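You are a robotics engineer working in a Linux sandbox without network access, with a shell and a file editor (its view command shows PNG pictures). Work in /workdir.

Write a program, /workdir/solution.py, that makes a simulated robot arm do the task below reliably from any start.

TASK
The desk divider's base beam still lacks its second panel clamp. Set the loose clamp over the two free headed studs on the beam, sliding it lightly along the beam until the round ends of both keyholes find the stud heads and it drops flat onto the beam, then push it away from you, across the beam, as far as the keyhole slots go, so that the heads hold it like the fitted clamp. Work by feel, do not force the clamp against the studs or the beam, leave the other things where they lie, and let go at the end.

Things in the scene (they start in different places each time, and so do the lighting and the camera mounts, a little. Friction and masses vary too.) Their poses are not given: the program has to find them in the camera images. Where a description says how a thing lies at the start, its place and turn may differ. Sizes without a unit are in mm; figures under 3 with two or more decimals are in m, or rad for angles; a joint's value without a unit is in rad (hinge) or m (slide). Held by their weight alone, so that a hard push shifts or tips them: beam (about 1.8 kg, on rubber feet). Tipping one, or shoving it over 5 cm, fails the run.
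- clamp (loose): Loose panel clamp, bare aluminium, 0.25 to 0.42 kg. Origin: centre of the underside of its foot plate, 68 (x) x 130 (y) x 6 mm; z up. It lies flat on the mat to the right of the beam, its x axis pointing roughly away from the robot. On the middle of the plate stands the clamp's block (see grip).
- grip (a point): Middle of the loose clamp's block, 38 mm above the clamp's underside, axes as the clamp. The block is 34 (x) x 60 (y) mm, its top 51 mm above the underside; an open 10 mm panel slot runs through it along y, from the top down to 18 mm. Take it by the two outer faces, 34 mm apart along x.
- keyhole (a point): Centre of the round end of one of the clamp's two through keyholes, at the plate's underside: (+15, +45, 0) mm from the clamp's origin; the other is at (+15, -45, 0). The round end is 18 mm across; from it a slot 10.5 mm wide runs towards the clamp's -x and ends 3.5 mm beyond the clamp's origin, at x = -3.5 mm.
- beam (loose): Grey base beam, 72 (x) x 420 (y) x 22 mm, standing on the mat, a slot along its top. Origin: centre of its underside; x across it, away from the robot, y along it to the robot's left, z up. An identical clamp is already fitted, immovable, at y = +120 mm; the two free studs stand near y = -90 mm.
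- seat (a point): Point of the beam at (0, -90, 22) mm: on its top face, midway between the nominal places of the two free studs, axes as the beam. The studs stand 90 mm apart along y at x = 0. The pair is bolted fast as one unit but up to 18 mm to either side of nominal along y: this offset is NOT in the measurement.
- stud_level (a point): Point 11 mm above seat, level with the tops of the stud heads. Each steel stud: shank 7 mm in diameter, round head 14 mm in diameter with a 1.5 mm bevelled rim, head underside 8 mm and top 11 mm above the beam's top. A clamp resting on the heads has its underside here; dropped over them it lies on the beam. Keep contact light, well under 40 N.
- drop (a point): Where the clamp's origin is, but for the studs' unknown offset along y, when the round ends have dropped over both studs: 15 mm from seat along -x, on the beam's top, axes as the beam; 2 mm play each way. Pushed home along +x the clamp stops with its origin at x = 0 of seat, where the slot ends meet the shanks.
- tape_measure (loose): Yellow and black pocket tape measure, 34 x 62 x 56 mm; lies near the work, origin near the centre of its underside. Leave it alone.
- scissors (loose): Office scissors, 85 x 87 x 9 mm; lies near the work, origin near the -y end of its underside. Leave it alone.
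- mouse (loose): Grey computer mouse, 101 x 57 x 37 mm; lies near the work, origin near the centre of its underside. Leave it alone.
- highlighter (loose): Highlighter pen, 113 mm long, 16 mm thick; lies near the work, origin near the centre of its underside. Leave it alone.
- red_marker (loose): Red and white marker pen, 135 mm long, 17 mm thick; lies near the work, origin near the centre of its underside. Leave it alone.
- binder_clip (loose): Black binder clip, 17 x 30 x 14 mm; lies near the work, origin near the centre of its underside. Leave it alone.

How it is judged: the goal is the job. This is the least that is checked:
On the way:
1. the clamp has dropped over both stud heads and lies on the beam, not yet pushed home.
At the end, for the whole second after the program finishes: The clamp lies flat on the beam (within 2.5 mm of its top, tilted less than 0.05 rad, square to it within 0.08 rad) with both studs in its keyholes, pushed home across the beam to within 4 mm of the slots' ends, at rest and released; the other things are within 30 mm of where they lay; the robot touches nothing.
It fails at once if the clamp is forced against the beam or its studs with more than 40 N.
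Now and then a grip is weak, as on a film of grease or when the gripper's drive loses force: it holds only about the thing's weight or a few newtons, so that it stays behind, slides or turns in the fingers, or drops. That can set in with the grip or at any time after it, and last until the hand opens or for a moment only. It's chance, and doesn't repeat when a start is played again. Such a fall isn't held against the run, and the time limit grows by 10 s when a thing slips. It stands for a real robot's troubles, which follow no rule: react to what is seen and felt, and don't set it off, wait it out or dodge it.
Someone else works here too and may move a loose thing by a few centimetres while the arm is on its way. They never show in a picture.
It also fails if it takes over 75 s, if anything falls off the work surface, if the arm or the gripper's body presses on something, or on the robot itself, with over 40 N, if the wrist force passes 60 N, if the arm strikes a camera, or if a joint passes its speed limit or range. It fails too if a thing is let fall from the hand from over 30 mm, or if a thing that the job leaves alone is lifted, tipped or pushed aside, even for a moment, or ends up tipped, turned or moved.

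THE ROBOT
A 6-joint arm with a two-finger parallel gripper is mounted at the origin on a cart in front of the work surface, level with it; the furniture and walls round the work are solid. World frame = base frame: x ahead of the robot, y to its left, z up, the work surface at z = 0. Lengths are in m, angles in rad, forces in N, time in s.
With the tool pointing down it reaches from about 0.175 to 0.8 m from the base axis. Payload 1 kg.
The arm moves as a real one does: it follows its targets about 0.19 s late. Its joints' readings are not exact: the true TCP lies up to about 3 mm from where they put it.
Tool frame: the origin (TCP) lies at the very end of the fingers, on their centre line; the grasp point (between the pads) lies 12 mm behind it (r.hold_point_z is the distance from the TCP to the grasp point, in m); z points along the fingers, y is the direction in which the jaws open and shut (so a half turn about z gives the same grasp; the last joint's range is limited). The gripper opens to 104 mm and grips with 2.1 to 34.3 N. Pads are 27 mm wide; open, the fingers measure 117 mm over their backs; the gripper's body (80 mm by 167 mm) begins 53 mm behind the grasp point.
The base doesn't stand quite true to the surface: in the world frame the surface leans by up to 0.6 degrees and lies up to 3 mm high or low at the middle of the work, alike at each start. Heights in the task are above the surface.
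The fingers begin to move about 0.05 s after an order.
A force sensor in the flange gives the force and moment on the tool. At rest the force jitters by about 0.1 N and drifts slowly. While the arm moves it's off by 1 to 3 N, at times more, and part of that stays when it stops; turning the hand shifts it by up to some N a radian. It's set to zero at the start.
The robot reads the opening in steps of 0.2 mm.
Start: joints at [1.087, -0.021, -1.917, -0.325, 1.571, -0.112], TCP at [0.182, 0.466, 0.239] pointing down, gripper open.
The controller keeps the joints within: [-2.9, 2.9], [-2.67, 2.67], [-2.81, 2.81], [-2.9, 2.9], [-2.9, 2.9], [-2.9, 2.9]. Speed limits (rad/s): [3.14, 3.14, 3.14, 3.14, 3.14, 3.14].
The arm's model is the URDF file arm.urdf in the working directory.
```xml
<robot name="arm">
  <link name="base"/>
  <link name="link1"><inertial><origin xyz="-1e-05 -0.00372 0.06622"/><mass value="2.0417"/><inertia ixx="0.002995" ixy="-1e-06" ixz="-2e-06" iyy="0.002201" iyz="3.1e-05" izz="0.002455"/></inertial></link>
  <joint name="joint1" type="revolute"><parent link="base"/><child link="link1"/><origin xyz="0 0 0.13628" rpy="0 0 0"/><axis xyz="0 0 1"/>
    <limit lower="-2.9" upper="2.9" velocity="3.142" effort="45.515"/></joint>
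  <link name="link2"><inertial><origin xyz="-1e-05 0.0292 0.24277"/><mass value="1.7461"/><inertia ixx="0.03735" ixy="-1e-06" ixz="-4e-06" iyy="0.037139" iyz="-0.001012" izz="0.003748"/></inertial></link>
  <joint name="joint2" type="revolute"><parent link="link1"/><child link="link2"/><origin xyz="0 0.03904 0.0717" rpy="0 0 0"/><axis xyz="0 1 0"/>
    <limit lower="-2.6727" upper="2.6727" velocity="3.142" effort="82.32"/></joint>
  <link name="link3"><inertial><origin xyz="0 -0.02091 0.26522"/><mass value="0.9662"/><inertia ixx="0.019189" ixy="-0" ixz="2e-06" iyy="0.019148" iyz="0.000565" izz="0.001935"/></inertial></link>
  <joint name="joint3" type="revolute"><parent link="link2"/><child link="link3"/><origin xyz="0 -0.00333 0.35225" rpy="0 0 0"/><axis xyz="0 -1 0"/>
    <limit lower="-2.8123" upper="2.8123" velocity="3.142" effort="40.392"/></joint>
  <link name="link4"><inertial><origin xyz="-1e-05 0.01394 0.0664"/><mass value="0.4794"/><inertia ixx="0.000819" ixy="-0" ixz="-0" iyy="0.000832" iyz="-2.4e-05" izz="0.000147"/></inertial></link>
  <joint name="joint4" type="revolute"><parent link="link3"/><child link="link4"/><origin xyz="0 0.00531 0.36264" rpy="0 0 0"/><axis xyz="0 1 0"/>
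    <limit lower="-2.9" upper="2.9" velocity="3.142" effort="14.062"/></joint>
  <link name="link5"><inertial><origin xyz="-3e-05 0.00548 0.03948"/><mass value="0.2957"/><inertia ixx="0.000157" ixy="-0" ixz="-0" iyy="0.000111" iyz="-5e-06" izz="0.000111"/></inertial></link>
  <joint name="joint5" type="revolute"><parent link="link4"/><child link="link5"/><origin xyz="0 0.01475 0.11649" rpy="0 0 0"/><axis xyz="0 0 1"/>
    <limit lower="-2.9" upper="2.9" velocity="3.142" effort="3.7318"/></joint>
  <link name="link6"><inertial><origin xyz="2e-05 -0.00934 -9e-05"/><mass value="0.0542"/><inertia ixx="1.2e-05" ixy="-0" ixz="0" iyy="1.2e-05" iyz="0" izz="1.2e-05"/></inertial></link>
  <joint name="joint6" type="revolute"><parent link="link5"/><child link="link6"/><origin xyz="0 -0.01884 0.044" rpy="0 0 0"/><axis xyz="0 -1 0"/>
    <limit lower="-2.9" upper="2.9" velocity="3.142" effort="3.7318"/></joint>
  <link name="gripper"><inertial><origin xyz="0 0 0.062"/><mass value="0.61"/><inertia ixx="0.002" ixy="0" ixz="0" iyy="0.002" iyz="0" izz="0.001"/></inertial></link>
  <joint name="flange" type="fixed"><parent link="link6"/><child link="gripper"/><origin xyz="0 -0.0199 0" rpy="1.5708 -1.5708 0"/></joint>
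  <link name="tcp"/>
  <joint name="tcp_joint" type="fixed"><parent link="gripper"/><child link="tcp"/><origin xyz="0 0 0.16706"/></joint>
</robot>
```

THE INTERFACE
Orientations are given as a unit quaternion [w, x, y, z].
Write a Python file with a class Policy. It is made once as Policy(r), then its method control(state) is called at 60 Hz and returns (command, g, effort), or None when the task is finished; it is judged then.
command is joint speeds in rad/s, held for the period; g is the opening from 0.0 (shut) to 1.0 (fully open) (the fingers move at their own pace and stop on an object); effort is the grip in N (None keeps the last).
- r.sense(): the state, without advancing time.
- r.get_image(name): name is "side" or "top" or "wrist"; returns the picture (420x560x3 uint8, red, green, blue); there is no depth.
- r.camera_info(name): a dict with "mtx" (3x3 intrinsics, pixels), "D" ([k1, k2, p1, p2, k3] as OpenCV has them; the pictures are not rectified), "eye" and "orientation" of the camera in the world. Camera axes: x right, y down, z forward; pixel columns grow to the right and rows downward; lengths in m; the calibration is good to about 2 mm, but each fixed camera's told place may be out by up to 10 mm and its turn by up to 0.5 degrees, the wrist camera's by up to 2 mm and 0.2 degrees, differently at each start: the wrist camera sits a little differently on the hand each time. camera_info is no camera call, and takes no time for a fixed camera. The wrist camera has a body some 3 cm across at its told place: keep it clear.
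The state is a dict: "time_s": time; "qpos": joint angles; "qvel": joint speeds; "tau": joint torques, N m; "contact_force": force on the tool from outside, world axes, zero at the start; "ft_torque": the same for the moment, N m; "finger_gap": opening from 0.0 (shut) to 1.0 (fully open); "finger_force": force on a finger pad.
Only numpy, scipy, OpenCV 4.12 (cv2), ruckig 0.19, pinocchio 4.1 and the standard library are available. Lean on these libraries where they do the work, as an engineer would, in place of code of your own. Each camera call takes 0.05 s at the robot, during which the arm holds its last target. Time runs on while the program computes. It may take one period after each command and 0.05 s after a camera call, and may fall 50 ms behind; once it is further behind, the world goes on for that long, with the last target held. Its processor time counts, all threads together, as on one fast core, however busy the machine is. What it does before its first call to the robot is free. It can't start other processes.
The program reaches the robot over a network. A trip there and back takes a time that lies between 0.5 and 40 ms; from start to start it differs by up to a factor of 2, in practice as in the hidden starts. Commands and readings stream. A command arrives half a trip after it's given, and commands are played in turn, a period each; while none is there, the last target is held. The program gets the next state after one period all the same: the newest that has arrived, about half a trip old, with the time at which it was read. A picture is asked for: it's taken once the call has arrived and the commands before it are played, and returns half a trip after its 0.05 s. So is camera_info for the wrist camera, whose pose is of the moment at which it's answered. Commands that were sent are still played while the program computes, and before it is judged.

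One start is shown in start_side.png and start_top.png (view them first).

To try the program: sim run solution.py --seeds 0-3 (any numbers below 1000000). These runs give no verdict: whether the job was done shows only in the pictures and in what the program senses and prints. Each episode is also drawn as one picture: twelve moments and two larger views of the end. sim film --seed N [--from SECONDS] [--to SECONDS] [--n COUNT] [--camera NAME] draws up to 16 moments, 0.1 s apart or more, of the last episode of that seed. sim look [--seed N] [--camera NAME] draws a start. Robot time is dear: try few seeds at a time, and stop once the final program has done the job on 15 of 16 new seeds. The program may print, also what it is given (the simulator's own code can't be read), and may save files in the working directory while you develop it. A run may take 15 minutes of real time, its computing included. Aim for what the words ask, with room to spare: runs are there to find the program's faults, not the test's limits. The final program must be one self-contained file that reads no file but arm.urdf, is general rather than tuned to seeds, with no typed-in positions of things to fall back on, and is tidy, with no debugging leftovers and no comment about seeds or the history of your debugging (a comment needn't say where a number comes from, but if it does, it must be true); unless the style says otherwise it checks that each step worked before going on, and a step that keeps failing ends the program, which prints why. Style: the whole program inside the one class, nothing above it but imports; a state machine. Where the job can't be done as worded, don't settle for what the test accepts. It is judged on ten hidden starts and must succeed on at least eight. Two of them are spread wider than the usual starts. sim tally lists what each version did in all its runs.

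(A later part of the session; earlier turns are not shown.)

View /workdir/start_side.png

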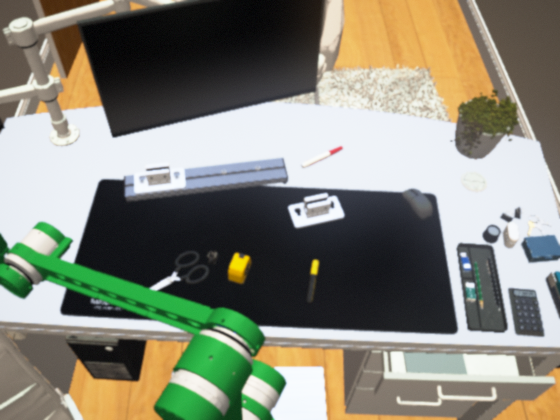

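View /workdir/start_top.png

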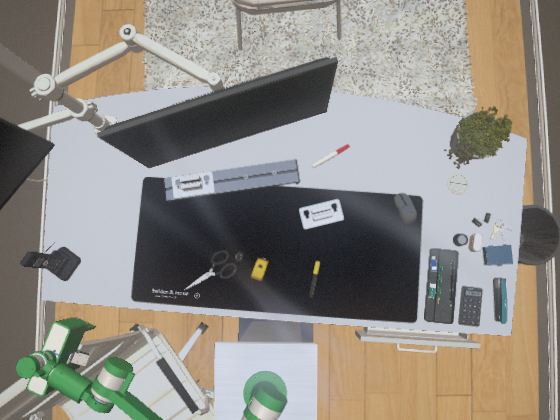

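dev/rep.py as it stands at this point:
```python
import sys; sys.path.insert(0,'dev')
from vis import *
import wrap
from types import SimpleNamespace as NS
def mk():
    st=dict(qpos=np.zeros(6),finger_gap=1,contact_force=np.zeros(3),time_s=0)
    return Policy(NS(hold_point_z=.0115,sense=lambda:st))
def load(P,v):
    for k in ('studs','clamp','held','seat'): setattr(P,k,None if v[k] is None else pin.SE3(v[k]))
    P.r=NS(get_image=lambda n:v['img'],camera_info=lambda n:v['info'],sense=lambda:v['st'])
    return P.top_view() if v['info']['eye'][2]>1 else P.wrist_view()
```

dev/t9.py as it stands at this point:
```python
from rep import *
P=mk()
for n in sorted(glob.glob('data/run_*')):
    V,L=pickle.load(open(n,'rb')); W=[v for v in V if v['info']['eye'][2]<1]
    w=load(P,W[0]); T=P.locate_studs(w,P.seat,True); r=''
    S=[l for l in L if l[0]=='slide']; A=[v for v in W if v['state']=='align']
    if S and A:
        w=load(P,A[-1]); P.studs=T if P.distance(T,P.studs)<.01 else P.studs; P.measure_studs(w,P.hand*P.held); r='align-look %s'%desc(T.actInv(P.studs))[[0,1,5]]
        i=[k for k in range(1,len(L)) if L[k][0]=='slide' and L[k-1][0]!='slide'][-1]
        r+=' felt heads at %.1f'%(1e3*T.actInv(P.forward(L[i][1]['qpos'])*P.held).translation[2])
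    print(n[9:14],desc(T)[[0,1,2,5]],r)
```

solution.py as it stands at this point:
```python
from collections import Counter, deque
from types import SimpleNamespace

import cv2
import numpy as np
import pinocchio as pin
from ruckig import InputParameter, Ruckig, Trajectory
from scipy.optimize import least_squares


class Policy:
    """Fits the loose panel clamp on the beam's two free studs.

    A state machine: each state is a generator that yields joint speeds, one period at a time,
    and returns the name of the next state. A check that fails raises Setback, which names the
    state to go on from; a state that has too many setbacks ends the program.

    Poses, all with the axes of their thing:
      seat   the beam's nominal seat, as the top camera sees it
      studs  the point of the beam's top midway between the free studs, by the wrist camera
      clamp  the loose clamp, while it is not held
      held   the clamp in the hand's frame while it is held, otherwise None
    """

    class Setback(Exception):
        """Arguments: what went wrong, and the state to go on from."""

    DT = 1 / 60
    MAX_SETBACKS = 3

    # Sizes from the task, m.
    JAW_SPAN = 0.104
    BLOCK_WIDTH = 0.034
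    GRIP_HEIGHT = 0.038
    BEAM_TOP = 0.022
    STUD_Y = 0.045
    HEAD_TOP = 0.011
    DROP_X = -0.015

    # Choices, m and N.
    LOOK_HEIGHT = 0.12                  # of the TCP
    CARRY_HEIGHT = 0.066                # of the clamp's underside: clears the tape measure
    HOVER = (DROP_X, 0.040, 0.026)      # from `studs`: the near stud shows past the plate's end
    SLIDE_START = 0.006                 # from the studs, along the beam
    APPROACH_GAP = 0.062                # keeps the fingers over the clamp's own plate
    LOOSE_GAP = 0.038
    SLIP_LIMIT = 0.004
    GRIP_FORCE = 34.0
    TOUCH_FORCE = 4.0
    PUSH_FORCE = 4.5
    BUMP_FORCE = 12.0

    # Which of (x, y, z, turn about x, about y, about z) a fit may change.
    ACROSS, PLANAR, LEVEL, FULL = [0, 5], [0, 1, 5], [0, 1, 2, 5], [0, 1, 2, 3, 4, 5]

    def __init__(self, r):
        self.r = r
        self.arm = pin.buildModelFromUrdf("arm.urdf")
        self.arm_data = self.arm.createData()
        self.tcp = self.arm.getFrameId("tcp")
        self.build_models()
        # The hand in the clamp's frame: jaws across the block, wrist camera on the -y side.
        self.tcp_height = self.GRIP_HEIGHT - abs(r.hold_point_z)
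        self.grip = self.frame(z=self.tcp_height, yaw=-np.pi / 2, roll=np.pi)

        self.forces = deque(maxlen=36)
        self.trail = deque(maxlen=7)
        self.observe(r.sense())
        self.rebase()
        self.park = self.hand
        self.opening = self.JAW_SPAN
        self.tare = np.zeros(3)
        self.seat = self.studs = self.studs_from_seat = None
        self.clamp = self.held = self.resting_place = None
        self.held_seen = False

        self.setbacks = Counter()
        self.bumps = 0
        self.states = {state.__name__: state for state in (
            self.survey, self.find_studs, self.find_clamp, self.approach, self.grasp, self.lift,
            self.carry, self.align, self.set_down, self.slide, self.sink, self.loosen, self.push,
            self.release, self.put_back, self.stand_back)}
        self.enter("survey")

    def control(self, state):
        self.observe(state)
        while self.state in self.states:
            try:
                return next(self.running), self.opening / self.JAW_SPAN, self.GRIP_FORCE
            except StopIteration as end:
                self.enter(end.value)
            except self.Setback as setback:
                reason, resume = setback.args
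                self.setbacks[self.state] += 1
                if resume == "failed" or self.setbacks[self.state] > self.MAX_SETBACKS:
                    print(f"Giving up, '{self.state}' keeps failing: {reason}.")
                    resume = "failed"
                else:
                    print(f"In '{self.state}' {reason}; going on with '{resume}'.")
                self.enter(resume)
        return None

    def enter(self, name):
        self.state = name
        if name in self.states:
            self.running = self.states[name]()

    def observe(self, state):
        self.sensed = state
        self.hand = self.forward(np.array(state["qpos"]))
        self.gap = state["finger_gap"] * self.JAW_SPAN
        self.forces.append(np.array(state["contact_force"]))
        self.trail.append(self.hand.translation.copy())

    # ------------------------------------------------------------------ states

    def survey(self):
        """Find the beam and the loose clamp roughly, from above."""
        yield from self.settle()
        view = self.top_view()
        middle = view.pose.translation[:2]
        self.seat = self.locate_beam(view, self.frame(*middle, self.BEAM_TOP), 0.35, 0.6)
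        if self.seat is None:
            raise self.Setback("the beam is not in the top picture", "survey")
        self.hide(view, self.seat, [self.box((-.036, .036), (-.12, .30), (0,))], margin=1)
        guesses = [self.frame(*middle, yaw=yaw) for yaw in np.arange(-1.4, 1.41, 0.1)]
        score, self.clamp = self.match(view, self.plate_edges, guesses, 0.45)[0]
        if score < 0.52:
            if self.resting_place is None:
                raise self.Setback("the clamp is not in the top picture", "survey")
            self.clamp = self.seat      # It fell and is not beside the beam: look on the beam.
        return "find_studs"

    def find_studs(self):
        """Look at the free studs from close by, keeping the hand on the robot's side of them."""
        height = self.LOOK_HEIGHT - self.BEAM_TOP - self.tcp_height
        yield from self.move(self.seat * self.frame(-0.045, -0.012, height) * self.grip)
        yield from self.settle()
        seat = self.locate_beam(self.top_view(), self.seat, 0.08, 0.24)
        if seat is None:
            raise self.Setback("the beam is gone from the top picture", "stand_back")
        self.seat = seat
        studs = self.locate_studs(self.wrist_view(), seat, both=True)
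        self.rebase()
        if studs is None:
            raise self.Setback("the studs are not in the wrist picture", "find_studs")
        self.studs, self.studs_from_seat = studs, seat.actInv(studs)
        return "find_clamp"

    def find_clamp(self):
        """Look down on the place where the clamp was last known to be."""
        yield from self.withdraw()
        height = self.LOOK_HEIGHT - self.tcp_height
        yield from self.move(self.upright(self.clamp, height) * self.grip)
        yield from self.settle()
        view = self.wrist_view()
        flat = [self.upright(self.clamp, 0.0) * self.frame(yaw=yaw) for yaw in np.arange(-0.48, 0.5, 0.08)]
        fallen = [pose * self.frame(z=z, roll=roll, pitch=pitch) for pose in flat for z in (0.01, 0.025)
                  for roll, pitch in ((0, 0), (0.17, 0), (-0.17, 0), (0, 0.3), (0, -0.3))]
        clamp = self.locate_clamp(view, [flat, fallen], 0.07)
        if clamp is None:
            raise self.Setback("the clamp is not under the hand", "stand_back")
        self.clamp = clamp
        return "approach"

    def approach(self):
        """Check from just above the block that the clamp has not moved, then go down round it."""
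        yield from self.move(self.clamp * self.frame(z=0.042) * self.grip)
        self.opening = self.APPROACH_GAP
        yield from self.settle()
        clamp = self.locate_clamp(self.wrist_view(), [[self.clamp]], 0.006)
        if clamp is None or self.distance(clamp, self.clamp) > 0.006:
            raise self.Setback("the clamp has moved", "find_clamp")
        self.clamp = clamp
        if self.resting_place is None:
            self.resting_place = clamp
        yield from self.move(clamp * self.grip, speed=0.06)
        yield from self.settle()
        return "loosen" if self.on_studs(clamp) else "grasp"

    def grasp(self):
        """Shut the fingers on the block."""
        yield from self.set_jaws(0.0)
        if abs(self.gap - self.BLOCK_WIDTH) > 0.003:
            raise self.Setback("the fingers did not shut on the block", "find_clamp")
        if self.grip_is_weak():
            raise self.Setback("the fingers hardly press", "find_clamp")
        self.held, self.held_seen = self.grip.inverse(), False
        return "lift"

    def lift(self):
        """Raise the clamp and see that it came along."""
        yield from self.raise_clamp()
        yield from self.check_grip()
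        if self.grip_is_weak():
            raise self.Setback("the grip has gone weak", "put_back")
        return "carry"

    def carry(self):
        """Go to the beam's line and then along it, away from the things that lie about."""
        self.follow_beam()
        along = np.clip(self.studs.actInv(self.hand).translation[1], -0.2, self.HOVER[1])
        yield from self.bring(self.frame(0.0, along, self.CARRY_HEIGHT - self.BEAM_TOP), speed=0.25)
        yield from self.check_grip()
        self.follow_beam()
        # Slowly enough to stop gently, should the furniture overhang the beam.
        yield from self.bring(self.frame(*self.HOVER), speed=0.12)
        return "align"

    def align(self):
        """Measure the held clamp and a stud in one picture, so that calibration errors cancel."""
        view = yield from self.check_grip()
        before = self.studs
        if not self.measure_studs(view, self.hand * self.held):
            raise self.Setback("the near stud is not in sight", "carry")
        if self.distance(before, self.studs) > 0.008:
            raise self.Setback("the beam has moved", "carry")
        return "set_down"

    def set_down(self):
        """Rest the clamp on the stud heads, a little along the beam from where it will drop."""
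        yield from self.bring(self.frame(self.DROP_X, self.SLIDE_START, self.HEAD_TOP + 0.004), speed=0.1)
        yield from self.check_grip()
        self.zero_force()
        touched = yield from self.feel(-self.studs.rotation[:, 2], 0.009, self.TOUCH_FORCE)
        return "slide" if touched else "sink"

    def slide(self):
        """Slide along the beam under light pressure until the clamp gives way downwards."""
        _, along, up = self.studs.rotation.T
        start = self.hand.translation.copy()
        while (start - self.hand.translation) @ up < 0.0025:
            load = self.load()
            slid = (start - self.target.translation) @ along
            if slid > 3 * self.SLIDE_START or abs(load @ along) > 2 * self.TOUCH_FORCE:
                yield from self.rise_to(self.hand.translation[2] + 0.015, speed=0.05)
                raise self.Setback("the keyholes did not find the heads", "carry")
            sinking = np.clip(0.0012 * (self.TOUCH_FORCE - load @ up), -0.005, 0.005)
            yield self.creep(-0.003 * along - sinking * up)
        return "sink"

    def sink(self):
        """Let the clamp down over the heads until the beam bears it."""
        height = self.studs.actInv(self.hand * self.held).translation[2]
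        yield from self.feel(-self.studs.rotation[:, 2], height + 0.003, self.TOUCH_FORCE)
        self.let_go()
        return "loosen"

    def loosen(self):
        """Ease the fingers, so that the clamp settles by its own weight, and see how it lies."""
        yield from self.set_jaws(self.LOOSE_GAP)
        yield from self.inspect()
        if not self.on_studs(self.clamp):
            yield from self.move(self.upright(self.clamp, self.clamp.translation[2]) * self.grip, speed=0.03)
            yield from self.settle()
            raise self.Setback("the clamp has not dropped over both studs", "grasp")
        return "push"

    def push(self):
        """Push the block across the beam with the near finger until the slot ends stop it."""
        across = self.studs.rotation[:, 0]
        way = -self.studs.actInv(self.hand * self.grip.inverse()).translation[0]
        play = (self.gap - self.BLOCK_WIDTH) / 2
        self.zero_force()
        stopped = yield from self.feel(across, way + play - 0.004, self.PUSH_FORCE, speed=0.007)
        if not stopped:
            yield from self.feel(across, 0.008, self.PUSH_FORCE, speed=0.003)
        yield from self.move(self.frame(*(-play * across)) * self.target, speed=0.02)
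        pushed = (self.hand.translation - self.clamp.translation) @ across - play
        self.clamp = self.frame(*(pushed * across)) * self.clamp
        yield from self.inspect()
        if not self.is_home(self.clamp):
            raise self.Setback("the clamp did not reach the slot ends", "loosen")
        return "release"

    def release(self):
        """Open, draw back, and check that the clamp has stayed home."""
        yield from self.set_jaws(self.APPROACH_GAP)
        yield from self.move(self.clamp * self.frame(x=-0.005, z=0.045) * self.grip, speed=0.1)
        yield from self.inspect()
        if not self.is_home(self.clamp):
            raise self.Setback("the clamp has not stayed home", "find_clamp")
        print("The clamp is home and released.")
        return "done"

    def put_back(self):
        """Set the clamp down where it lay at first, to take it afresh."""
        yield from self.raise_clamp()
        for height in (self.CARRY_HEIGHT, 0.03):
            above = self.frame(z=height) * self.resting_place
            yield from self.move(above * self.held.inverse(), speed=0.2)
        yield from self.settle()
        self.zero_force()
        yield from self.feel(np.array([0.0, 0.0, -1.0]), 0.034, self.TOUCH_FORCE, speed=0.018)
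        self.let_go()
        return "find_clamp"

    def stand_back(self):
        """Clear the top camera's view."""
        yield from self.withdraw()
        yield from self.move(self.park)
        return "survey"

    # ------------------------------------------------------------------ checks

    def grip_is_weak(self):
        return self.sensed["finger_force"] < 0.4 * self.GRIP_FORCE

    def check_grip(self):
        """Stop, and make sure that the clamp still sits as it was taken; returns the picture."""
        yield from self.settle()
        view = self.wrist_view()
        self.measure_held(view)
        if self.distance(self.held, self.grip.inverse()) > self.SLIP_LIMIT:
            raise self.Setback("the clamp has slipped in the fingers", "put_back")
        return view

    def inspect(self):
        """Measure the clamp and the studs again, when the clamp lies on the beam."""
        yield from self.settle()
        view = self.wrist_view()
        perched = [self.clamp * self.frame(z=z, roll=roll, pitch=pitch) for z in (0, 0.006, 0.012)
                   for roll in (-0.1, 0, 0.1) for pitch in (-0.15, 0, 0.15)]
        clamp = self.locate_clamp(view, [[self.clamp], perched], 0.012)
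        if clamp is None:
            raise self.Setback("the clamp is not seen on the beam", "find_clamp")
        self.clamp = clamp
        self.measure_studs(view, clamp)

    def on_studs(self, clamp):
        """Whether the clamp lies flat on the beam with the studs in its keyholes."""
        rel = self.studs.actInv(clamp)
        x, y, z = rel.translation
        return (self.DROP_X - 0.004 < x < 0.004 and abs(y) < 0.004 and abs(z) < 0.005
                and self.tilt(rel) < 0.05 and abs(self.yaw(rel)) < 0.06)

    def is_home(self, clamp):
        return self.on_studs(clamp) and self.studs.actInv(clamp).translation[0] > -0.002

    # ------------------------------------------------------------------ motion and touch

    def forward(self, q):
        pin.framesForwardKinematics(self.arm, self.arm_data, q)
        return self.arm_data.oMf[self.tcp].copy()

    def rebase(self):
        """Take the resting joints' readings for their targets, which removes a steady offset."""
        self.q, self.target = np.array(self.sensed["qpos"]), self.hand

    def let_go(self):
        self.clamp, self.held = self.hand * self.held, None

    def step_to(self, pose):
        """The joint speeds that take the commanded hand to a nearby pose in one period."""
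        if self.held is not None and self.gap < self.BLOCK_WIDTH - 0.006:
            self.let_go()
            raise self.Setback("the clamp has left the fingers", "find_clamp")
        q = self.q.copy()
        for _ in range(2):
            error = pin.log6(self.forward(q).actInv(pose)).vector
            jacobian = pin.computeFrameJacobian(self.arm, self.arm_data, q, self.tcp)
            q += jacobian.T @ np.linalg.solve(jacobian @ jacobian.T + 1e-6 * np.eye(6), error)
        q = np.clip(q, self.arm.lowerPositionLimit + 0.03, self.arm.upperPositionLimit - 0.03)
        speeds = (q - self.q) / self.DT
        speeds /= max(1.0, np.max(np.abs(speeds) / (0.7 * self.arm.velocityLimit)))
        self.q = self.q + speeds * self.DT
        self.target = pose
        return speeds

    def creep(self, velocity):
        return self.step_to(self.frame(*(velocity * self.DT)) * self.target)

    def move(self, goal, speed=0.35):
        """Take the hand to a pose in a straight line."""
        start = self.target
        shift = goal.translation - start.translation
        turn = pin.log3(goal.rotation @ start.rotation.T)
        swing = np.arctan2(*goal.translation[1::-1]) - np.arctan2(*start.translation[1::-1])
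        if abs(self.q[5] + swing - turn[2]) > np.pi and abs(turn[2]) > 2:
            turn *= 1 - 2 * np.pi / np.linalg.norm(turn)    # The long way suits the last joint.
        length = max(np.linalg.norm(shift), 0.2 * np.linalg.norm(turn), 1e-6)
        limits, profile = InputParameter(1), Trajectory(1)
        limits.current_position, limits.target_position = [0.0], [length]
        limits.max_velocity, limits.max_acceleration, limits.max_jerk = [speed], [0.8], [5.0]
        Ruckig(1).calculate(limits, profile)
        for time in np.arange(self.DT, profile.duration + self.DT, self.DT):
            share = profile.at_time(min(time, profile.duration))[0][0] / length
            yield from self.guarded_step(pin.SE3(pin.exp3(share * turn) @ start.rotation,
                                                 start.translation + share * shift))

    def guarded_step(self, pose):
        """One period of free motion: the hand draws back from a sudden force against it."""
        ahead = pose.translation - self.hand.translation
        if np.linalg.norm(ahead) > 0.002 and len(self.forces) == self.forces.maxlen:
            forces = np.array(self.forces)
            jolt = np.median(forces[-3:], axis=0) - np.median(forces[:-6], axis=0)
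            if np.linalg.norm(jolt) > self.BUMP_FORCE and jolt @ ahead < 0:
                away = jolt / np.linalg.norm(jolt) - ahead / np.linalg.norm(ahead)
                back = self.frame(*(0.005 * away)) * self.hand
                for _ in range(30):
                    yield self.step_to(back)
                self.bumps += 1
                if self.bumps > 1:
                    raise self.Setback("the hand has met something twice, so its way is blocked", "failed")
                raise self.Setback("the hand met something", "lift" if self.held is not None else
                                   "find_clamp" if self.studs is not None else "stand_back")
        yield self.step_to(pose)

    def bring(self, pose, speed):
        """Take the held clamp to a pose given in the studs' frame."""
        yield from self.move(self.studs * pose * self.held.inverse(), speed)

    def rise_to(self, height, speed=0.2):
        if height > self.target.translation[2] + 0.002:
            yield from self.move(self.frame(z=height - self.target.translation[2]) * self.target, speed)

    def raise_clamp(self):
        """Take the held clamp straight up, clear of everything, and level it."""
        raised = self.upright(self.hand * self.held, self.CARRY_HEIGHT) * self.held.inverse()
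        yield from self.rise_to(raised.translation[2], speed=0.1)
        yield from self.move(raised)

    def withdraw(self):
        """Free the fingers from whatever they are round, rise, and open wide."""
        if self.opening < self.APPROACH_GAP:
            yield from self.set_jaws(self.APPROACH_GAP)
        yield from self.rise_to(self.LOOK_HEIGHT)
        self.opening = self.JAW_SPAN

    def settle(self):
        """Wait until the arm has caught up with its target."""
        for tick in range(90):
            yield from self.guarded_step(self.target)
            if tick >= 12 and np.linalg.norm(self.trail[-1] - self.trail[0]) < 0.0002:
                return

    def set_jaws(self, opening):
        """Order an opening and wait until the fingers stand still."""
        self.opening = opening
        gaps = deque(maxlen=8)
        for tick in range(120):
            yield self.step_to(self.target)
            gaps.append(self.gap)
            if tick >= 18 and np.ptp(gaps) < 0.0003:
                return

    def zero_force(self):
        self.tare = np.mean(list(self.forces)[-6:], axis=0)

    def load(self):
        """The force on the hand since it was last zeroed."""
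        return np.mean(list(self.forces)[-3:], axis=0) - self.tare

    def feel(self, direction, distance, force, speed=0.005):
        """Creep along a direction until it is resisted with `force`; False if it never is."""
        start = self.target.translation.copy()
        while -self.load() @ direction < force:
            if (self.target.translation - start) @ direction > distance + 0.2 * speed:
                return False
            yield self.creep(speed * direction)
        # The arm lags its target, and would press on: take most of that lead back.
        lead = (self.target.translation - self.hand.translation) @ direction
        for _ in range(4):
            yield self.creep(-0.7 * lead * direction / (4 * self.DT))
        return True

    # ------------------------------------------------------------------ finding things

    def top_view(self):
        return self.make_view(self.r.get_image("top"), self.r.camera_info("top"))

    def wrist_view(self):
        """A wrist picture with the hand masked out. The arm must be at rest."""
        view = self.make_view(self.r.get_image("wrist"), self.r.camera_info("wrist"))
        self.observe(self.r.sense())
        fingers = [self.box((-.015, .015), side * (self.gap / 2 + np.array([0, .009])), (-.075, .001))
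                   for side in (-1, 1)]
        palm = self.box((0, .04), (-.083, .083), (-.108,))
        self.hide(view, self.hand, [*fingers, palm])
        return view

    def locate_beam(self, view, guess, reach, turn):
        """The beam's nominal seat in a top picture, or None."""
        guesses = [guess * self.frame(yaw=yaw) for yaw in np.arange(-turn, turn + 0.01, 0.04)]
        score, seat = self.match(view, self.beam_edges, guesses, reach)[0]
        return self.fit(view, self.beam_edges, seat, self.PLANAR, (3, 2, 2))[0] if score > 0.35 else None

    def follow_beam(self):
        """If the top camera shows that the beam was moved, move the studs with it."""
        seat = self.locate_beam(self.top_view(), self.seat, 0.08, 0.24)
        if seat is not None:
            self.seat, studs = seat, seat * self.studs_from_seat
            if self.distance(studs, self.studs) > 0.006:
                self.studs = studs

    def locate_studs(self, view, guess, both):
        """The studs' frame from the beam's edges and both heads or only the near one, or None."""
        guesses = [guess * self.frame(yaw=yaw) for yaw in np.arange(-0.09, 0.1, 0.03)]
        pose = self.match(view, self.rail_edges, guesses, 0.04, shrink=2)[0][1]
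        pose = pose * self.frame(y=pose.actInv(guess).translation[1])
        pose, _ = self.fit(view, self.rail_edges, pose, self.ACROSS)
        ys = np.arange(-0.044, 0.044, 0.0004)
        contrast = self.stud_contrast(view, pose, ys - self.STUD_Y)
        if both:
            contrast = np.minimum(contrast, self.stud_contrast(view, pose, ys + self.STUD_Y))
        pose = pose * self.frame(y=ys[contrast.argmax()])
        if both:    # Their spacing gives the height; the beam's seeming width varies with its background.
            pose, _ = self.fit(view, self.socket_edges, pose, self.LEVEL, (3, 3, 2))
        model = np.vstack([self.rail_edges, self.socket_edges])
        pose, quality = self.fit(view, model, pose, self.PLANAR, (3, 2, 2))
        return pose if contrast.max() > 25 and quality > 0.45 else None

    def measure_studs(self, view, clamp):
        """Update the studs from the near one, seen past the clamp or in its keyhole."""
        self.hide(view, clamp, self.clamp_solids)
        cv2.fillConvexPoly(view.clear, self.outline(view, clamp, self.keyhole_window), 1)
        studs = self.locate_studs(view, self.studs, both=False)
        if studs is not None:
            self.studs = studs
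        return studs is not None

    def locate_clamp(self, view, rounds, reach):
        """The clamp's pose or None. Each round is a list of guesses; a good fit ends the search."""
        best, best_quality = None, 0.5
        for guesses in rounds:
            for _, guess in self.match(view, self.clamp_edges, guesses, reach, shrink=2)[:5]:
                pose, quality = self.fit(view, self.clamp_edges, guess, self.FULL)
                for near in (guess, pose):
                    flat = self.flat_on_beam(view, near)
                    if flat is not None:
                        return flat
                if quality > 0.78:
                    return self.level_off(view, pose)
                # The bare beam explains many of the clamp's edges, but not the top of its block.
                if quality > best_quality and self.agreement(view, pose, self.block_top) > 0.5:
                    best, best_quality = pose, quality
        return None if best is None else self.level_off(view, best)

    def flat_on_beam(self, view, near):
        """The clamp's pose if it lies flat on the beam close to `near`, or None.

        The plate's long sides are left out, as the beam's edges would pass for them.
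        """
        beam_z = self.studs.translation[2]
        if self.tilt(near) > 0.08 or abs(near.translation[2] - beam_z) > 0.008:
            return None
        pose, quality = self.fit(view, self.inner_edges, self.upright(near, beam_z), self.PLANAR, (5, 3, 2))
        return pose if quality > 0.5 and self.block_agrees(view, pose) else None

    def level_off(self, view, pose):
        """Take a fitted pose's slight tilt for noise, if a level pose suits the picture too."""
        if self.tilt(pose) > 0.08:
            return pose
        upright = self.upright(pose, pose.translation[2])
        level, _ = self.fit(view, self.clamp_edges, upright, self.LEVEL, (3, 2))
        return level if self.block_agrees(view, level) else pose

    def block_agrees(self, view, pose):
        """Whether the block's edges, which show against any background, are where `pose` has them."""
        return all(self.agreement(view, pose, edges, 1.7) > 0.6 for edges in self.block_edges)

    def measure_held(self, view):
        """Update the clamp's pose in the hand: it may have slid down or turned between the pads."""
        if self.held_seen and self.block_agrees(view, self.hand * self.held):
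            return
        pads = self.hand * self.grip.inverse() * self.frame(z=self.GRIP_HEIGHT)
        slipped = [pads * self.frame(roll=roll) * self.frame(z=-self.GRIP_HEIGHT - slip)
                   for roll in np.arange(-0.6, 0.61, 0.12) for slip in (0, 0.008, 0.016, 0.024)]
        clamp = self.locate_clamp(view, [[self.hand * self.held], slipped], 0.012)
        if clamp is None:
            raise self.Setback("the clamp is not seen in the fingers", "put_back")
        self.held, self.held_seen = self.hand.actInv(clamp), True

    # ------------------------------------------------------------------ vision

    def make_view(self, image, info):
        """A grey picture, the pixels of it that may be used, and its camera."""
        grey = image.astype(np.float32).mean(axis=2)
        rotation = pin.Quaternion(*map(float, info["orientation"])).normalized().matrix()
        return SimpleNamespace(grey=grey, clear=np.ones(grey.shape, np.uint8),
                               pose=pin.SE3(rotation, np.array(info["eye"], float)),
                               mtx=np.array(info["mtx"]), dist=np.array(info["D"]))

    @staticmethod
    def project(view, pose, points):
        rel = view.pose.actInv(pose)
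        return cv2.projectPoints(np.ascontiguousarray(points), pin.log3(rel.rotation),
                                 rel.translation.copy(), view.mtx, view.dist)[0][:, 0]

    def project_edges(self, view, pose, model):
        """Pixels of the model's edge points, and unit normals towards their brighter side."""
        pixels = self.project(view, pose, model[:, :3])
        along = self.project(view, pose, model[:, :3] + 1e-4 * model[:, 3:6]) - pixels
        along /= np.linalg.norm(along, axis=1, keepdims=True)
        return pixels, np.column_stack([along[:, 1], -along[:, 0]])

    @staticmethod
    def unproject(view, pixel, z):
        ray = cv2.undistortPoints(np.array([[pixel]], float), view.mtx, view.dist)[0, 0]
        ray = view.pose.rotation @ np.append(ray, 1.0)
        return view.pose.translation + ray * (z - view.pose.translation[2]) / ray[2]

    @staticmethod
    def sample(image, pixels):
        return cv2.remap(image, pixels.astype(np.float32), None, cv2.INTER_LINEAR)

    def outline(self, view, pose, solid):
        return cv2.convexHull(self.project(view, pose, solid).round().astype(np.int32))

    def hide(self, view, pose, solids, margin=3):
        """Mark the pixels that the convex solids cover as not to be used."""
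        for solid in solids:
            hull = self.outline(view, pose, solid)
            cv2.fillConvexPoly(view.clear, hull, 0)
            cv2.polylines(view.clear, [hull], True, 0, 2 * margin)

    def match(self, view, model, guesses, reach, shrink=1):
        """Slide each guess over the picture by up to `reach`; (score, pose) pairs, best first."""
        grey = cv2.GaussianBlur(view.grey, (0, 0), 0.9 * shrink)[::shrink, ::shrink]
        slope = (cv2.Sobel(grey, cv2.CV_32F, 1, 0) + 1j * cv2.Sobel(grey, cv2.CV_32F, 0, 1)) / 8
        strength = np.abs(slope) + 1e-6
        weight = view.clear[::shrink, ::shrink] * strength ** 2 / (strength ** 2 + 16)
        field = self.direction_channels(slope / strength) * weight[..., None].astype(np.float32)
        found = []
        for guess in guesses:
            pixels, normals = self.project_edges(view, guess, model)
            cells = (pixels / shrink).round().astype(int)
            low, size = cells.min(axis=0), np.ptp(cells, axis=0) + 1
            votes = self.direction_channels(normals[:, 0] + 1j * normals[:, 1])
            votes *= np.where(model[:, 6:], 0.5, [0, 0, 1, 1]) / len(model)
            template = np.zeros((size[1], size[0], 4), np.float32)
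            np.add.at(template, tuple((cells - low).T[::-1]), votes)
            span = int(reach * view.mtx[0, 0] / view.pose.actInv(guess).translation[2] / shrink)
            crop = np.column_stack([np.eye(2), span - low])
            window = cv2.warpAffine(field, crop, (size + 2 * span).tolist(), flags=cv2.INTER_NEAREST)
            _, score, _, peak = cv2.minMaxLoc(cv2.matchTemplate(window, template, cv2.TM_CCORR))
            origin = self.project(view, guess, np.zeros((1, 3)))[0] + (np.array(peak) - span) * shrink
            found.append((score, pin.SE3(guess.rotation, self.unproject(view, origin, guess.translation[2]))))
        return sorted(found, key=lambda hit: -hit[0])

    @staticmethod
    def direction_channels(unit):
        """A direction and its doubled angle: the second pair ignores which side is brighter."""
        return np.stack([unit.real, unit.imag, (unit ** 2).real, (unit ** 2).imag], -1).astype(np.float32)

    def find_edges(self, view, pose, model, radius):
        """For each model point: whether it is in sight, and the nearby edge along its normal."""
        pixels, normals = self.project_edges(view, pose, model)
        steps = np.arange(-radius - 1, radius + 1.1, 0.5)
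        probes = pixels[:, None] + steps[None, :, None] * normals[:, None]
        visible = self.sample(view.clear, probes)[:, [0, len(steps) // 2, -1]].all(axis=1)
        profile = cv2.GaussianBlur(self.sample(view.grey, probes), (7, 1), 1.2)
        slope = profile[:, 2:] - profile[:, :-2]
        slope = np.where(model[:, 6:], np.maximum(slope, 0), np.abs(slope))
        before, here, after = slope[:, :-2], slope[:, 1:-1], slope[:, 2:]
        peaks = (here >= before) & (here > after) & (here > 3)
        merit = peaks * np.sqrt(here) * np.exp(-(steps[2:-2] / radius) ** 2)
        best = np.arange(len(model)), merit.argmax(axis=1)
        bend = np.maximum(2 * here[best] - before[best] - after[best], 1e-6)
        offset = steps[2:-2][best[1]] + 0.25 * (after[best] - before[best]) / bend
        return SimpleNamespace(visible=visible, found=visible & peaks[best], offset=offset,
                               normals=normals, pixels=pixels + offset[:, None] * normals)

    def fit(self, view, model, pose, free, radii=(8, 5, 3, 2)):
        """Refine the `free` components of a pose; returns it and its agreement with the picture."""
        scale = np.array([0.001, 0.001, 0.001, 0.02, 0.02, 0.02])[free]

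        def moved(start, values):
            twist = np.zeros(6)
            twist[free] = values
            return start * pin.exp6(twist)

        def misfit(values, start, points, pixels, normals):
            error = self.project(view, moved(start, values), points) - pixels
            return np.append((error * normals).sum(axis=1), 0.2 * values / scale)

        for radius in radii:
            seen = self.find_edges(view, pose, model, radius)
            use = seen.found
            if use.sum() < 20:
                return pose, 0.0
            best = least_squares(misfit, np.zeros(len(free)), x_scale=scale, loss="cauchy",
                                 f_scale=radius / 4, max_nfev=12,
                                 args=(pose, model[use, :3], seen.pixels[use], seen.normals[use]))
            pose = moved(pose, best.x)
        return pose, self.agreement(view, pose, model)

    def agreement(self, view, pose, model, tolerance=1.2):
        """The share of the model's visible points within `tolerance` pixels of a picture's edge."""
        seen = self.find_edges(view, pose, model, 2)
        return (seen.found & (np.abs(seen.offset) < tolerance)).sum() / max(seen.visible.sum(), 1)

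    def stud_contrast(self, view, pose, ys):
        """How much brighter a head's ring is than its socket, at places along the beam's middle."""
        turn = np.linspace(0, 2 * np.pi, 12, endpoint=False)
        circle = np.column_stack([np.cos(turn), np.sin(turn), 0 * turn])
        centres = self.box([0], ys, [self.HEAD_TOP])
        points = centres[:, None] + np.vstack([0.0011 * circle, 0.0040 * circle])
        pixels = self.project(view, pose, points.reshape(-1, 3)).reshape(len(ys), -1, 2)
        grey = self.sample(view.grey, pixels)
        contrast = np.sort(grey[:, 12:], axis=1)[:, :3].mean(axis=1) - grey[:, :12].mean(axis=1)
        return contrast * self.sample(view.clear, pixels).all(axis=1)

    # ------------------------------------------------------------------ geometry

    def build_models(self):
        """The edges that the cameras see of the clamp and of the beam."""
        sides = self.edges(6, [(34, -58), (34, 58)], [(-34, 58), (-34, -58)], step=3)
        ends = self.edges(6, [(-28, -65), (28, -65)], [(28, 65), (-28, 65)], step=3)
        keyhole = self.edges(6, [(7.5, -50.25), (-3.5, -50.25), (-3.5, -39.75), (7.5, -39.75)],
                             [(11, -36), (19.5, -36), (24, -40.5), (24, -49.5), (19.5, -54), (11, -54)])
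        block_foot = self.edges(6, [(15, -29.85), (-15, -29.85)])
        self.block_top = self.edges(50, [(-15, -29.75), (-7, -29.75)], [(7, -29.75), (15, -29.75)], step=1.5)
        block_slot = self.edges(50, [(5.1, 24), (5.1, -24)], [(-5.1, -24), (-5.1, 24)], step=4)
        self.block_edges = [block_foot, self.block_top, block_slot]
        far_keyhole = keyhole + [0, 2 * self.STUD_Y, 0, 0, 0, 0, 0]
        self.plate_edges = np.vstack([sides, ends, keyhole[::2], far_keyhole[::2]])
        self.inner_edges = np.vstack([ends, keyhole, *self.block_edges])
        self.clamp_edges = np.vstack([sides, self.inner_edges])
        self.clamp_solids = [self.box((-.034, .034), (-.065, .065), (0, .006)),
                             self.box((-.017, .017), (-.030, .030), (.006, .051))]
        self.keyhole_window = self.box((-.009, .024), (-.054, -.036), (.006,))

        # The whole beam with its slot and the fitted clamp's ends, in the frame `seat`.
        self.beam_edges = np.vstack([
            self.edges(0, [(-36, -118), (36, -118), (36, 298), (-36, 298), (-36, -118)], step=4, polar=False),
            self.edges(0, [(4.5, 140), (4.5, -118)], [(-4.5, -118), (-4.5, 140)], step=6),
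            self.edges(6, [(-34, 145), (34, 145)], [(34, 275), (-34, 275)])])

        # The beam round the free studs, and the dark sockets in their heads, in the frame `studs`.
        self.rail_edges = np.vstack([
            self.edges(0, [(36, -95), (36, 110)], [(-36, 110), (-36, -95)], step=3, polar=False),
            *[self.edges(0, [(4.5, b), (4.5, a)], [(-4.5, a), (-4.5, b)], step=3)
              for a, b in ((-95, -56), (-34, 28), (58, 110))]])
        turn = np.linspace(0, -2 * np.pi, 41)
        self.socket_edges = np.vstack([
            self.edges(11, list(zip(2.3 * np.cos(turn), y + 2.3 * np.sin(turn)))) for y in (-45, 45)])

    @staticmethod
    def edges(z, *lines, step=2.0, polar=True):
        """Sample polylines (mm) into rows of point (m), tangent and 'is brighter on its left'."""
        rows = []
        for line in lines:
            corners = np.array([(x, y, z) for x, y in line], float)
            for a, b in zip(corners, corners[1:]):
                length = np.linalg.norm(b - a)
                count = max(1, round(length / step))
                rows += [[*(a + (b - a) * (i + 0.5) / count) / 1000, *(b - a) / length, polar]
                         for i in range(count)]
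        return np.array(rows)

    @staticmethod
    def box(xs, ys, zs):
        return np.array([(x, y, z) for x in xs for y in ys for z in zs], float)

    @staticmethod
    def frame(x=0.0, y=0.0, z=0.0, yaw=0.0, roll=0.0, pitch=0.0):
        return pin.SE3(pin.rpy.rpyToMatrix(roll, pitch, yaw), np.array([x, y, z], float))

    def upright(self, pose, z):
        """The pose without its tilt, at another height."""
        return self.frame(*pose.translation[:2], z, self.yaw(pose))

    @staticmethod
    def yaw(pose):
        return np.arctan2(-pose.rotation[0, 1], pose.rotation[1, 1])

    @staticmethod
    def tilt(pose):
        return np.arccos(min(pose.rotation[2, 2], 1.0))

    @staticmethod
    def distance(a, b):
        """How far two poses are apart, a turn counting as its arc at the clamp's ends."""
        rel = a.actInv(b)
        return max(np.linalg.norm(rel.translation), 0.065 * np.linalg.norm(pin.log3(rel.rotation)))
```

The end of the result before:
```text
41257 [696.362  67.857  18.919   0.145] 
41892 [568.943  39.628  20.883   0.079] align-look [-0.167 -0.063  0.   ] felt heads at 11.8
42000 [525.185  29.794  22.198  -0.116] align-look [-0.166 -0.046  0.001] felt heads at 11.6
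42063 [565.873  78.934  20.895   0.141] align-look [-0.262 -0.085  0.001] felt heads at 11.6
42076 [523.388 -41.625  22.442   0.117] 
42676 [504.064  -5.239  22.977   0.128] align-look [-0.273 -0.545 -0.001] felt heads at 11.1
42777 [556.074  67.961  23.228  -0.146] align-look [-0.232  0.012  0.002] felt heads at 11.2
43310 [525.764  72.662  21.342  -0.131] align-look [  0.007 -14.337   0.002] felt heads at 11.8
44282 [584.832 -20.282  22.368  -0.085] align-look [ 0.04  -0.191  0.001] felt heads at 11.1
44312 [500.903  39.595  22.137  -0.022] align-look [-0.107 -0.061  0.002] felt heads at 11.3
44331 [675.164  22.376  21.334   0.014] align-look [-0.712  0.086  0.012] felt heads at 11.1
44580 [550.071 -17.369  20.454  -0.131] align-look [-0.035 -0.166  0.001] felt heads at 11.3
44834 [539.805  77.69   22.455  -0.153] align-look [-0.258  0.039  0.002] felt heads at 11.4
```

```bash
cd /workdir; python3 - <<'E'
s=open('solution.py').read()
def rep(a,b):
    global s
    assert s.count(a)==1,a
    s=s.replace(a,b)
rep("        pose, _ = self.fit(view, self.rail_edges, pose, self.ACROSS)\n","""        pose, quality = self.fit(view, self.rail_edges, pose, self.ACROSS)
        turn = self.yaw(guess.actInv(pose))
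        if not both and abs(turn) < 0.02:   # The short piece of beam in sight gives no better a yaw.
            pose = pose * self.frame(y=-self.STUD_Y) * self.frame(yaw=-turn) * self.frame(y=self.STUD_Y)
""")
a=s.index("        if both:    # Their spacing"); b=s.index("    def measure_studs(")
s=s[:a]+'''        # The heads' spacing gives the height: the beam's seeming width varies with its background.
        pose, _ = self.fit(view, self.socket_edges, pose, self.LEVEL if both else self.SHIFT, (3, 3, 2))
        return pose if contrast.max() > 25 and quality > 0.4 else None

'''+s[b:]
rep("    ACROSS, PLANAR, LEVEL, FULL = [0, 5], [0, 1, 5], [0, 1, 2, 5], [0, 1, 2, 3, 4, 5]","    SHIFT, ACROSS, PLANAR, LEVEL, FULL = [0, 1], [0, 5], [0, 1, 5], [0, 1, 2, 5], [0, 1, 2, 3, 4, 5]")
rep("            if self.distance(studs, self.studs) > 0.006:\n","            if self.distance(studs, self.studs) > 0.004 or abs(self.yaw(studs.actInv(self.studs))) > 0.008:\n")
open('solution.py','w').write(s)
E
python3 dev/t9.py; cat > dev/t10.py <<'E'
from rep import *
P=mk()
for n in sorted(glob.glob('data/run_*')):
    V,L=pickle.load(open(n,'rb')); T=[];Q=[]
    for v in V:
        if v['info']['eye'][2]>1 and v['seat'] is not None: w=load(P,v); T.append(desc(P.locate_beam(w,P.seat,.08,.24))[[0,1,5]])
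    W=[v for v in V if v['info']['eye'][2]<1]; w=load(P,W[0]); S=P.locate_studs(w,P.seat,True)
    f=P.fit
    def spy(view,m,*a):
        r=f(view,m,*a)
        if m is P.rail_edges: Q.append(round(float(r[1]),2))
        return r
    P.fit=spy; P.locate_studs(w,P.seat,True); ok=[]
    for v in W:
        if v['state'] in('align','loosen','push','release'):
            w=load(P,v); P.studs.translation[2]=S.translation[2]; ok.append(int(P.measure_studs(w,P.hand*P.held if P.held is not None else P.clamp)))
    del P.fit
    print(n[9:14],np.abs(np.array(T)-T[0]).max(0),Q,ok)
E
python3 dev/t10.py
```

```text
41257 [696.727  67.908  18.919   0.143] 
41892 [569.077  39.634  20.883   0.078] align-look [-0.232 -0.059  0.   ] felt heads at 11.8
42000 [525.313  29.779  22.198  -0.116] align-look [-0.15  -0.044  0.   ] felt heads at 11.6
42063 [566.067  78.963  20.895   0.141] align-look [-0.313 -0.087  0.   ] felt heads at 11.6
42076 [523.601 -41.601  22.442   0.116] 
42676 [504.279  -5.219  22.977   0.127] align-look [-0.445 -0.537  0.   ] felt heads at 11.1
42777 [556.232  67.942  23.228  -0.146] align-look [-0.225  0.009  0.   ] felt heads at 11.2
43310 [525.942  72.636  21.342  -0.131] align-look [ -0.057 -14.334   0.002] felt heads at 11.8
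44282 [585.005 -20.294  22.368  -0.084] align-look [-0.032 -0.193  0.   ] felt heads at 11.1
44312 [501.047  39.587  22.137  -0.023] align-look [-0.14  -0.056  0.   ] felt heads at 11.3
44331 [675.411  22.377  21.334   0.015] align-look [-0.297  0.1    0.   ] felt heads at 11.1
44580 [550.225 -17.387  20.454  -0.131] align-look [-0.07  -0.168  0.   ] felt heads at 11.3
44834 [539.939  77.673  22.455  -0.153] align-look [-0.238  0.035  0.   ] felt heads at 11.4
41257 [0.026 0.119 0.   ] [0.78] []
41892 [0.316 0.025 0.001] [0.93, 0.94, 1.0, 1.0, 1.0, 0.89] [0, 1, 1, 1, 1]
42000 [0.268 0.047 0.001] [0.98, 0.98, 0.99, 1.0, 1.0, 0.94] [1, 1, 1, 1, 1]
42063 [0.072 0.012 0.   ] [0.93, 0.96, 0.98, 1.0, 1.0, 0.83] [1, 1, 1, 1, 1]
42076 [0.036 0.004 0.   ] [1.0, 1.0, 1.0, 0.97] [1, 1, 1]
42676 [0.018 0.019 0.   ] [1.0, 0.99, 1.0, 1.0, 1.0] [1, 1, 1, 1]
42777 [0.062 0.021 0.   ] [1.0, 0.96, 1.0, 1.0, 0.95] [1, 1, 1, 1]
43310 [ 1.786 14.436  0.001] [1.0, 0.96, 0.99, 1.0, 1.0, 1.0] [1, 1, 1, 1, 1]
44282 [0.043 0.026 0.   ] [0.98, 0.98, 0.97, 1.0, 0.94] [1, 1, 1, 1]
44312 [0.399 0.176 0.003] [1.0, 0.96, 1.0, 1.0, 1.0, 1.0, 1.0] [1, 1, 1, 1, 1, 1]
44331 [0.027 0.228 0.   ] [0.77, 0.76, 0.81, 0.85, 0.91] [1, 1, 1, 1]
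44580 [0.055 0.023 0.   ] [0.94, 0.96, 1.0, 1.0, 0.85] [1, 1, 1, 1]
44834 [0.014 0.017 0.   ] [0.97, 0.95, 1.0, 1.0, 1.0] [1, 1, 1, 1]
```

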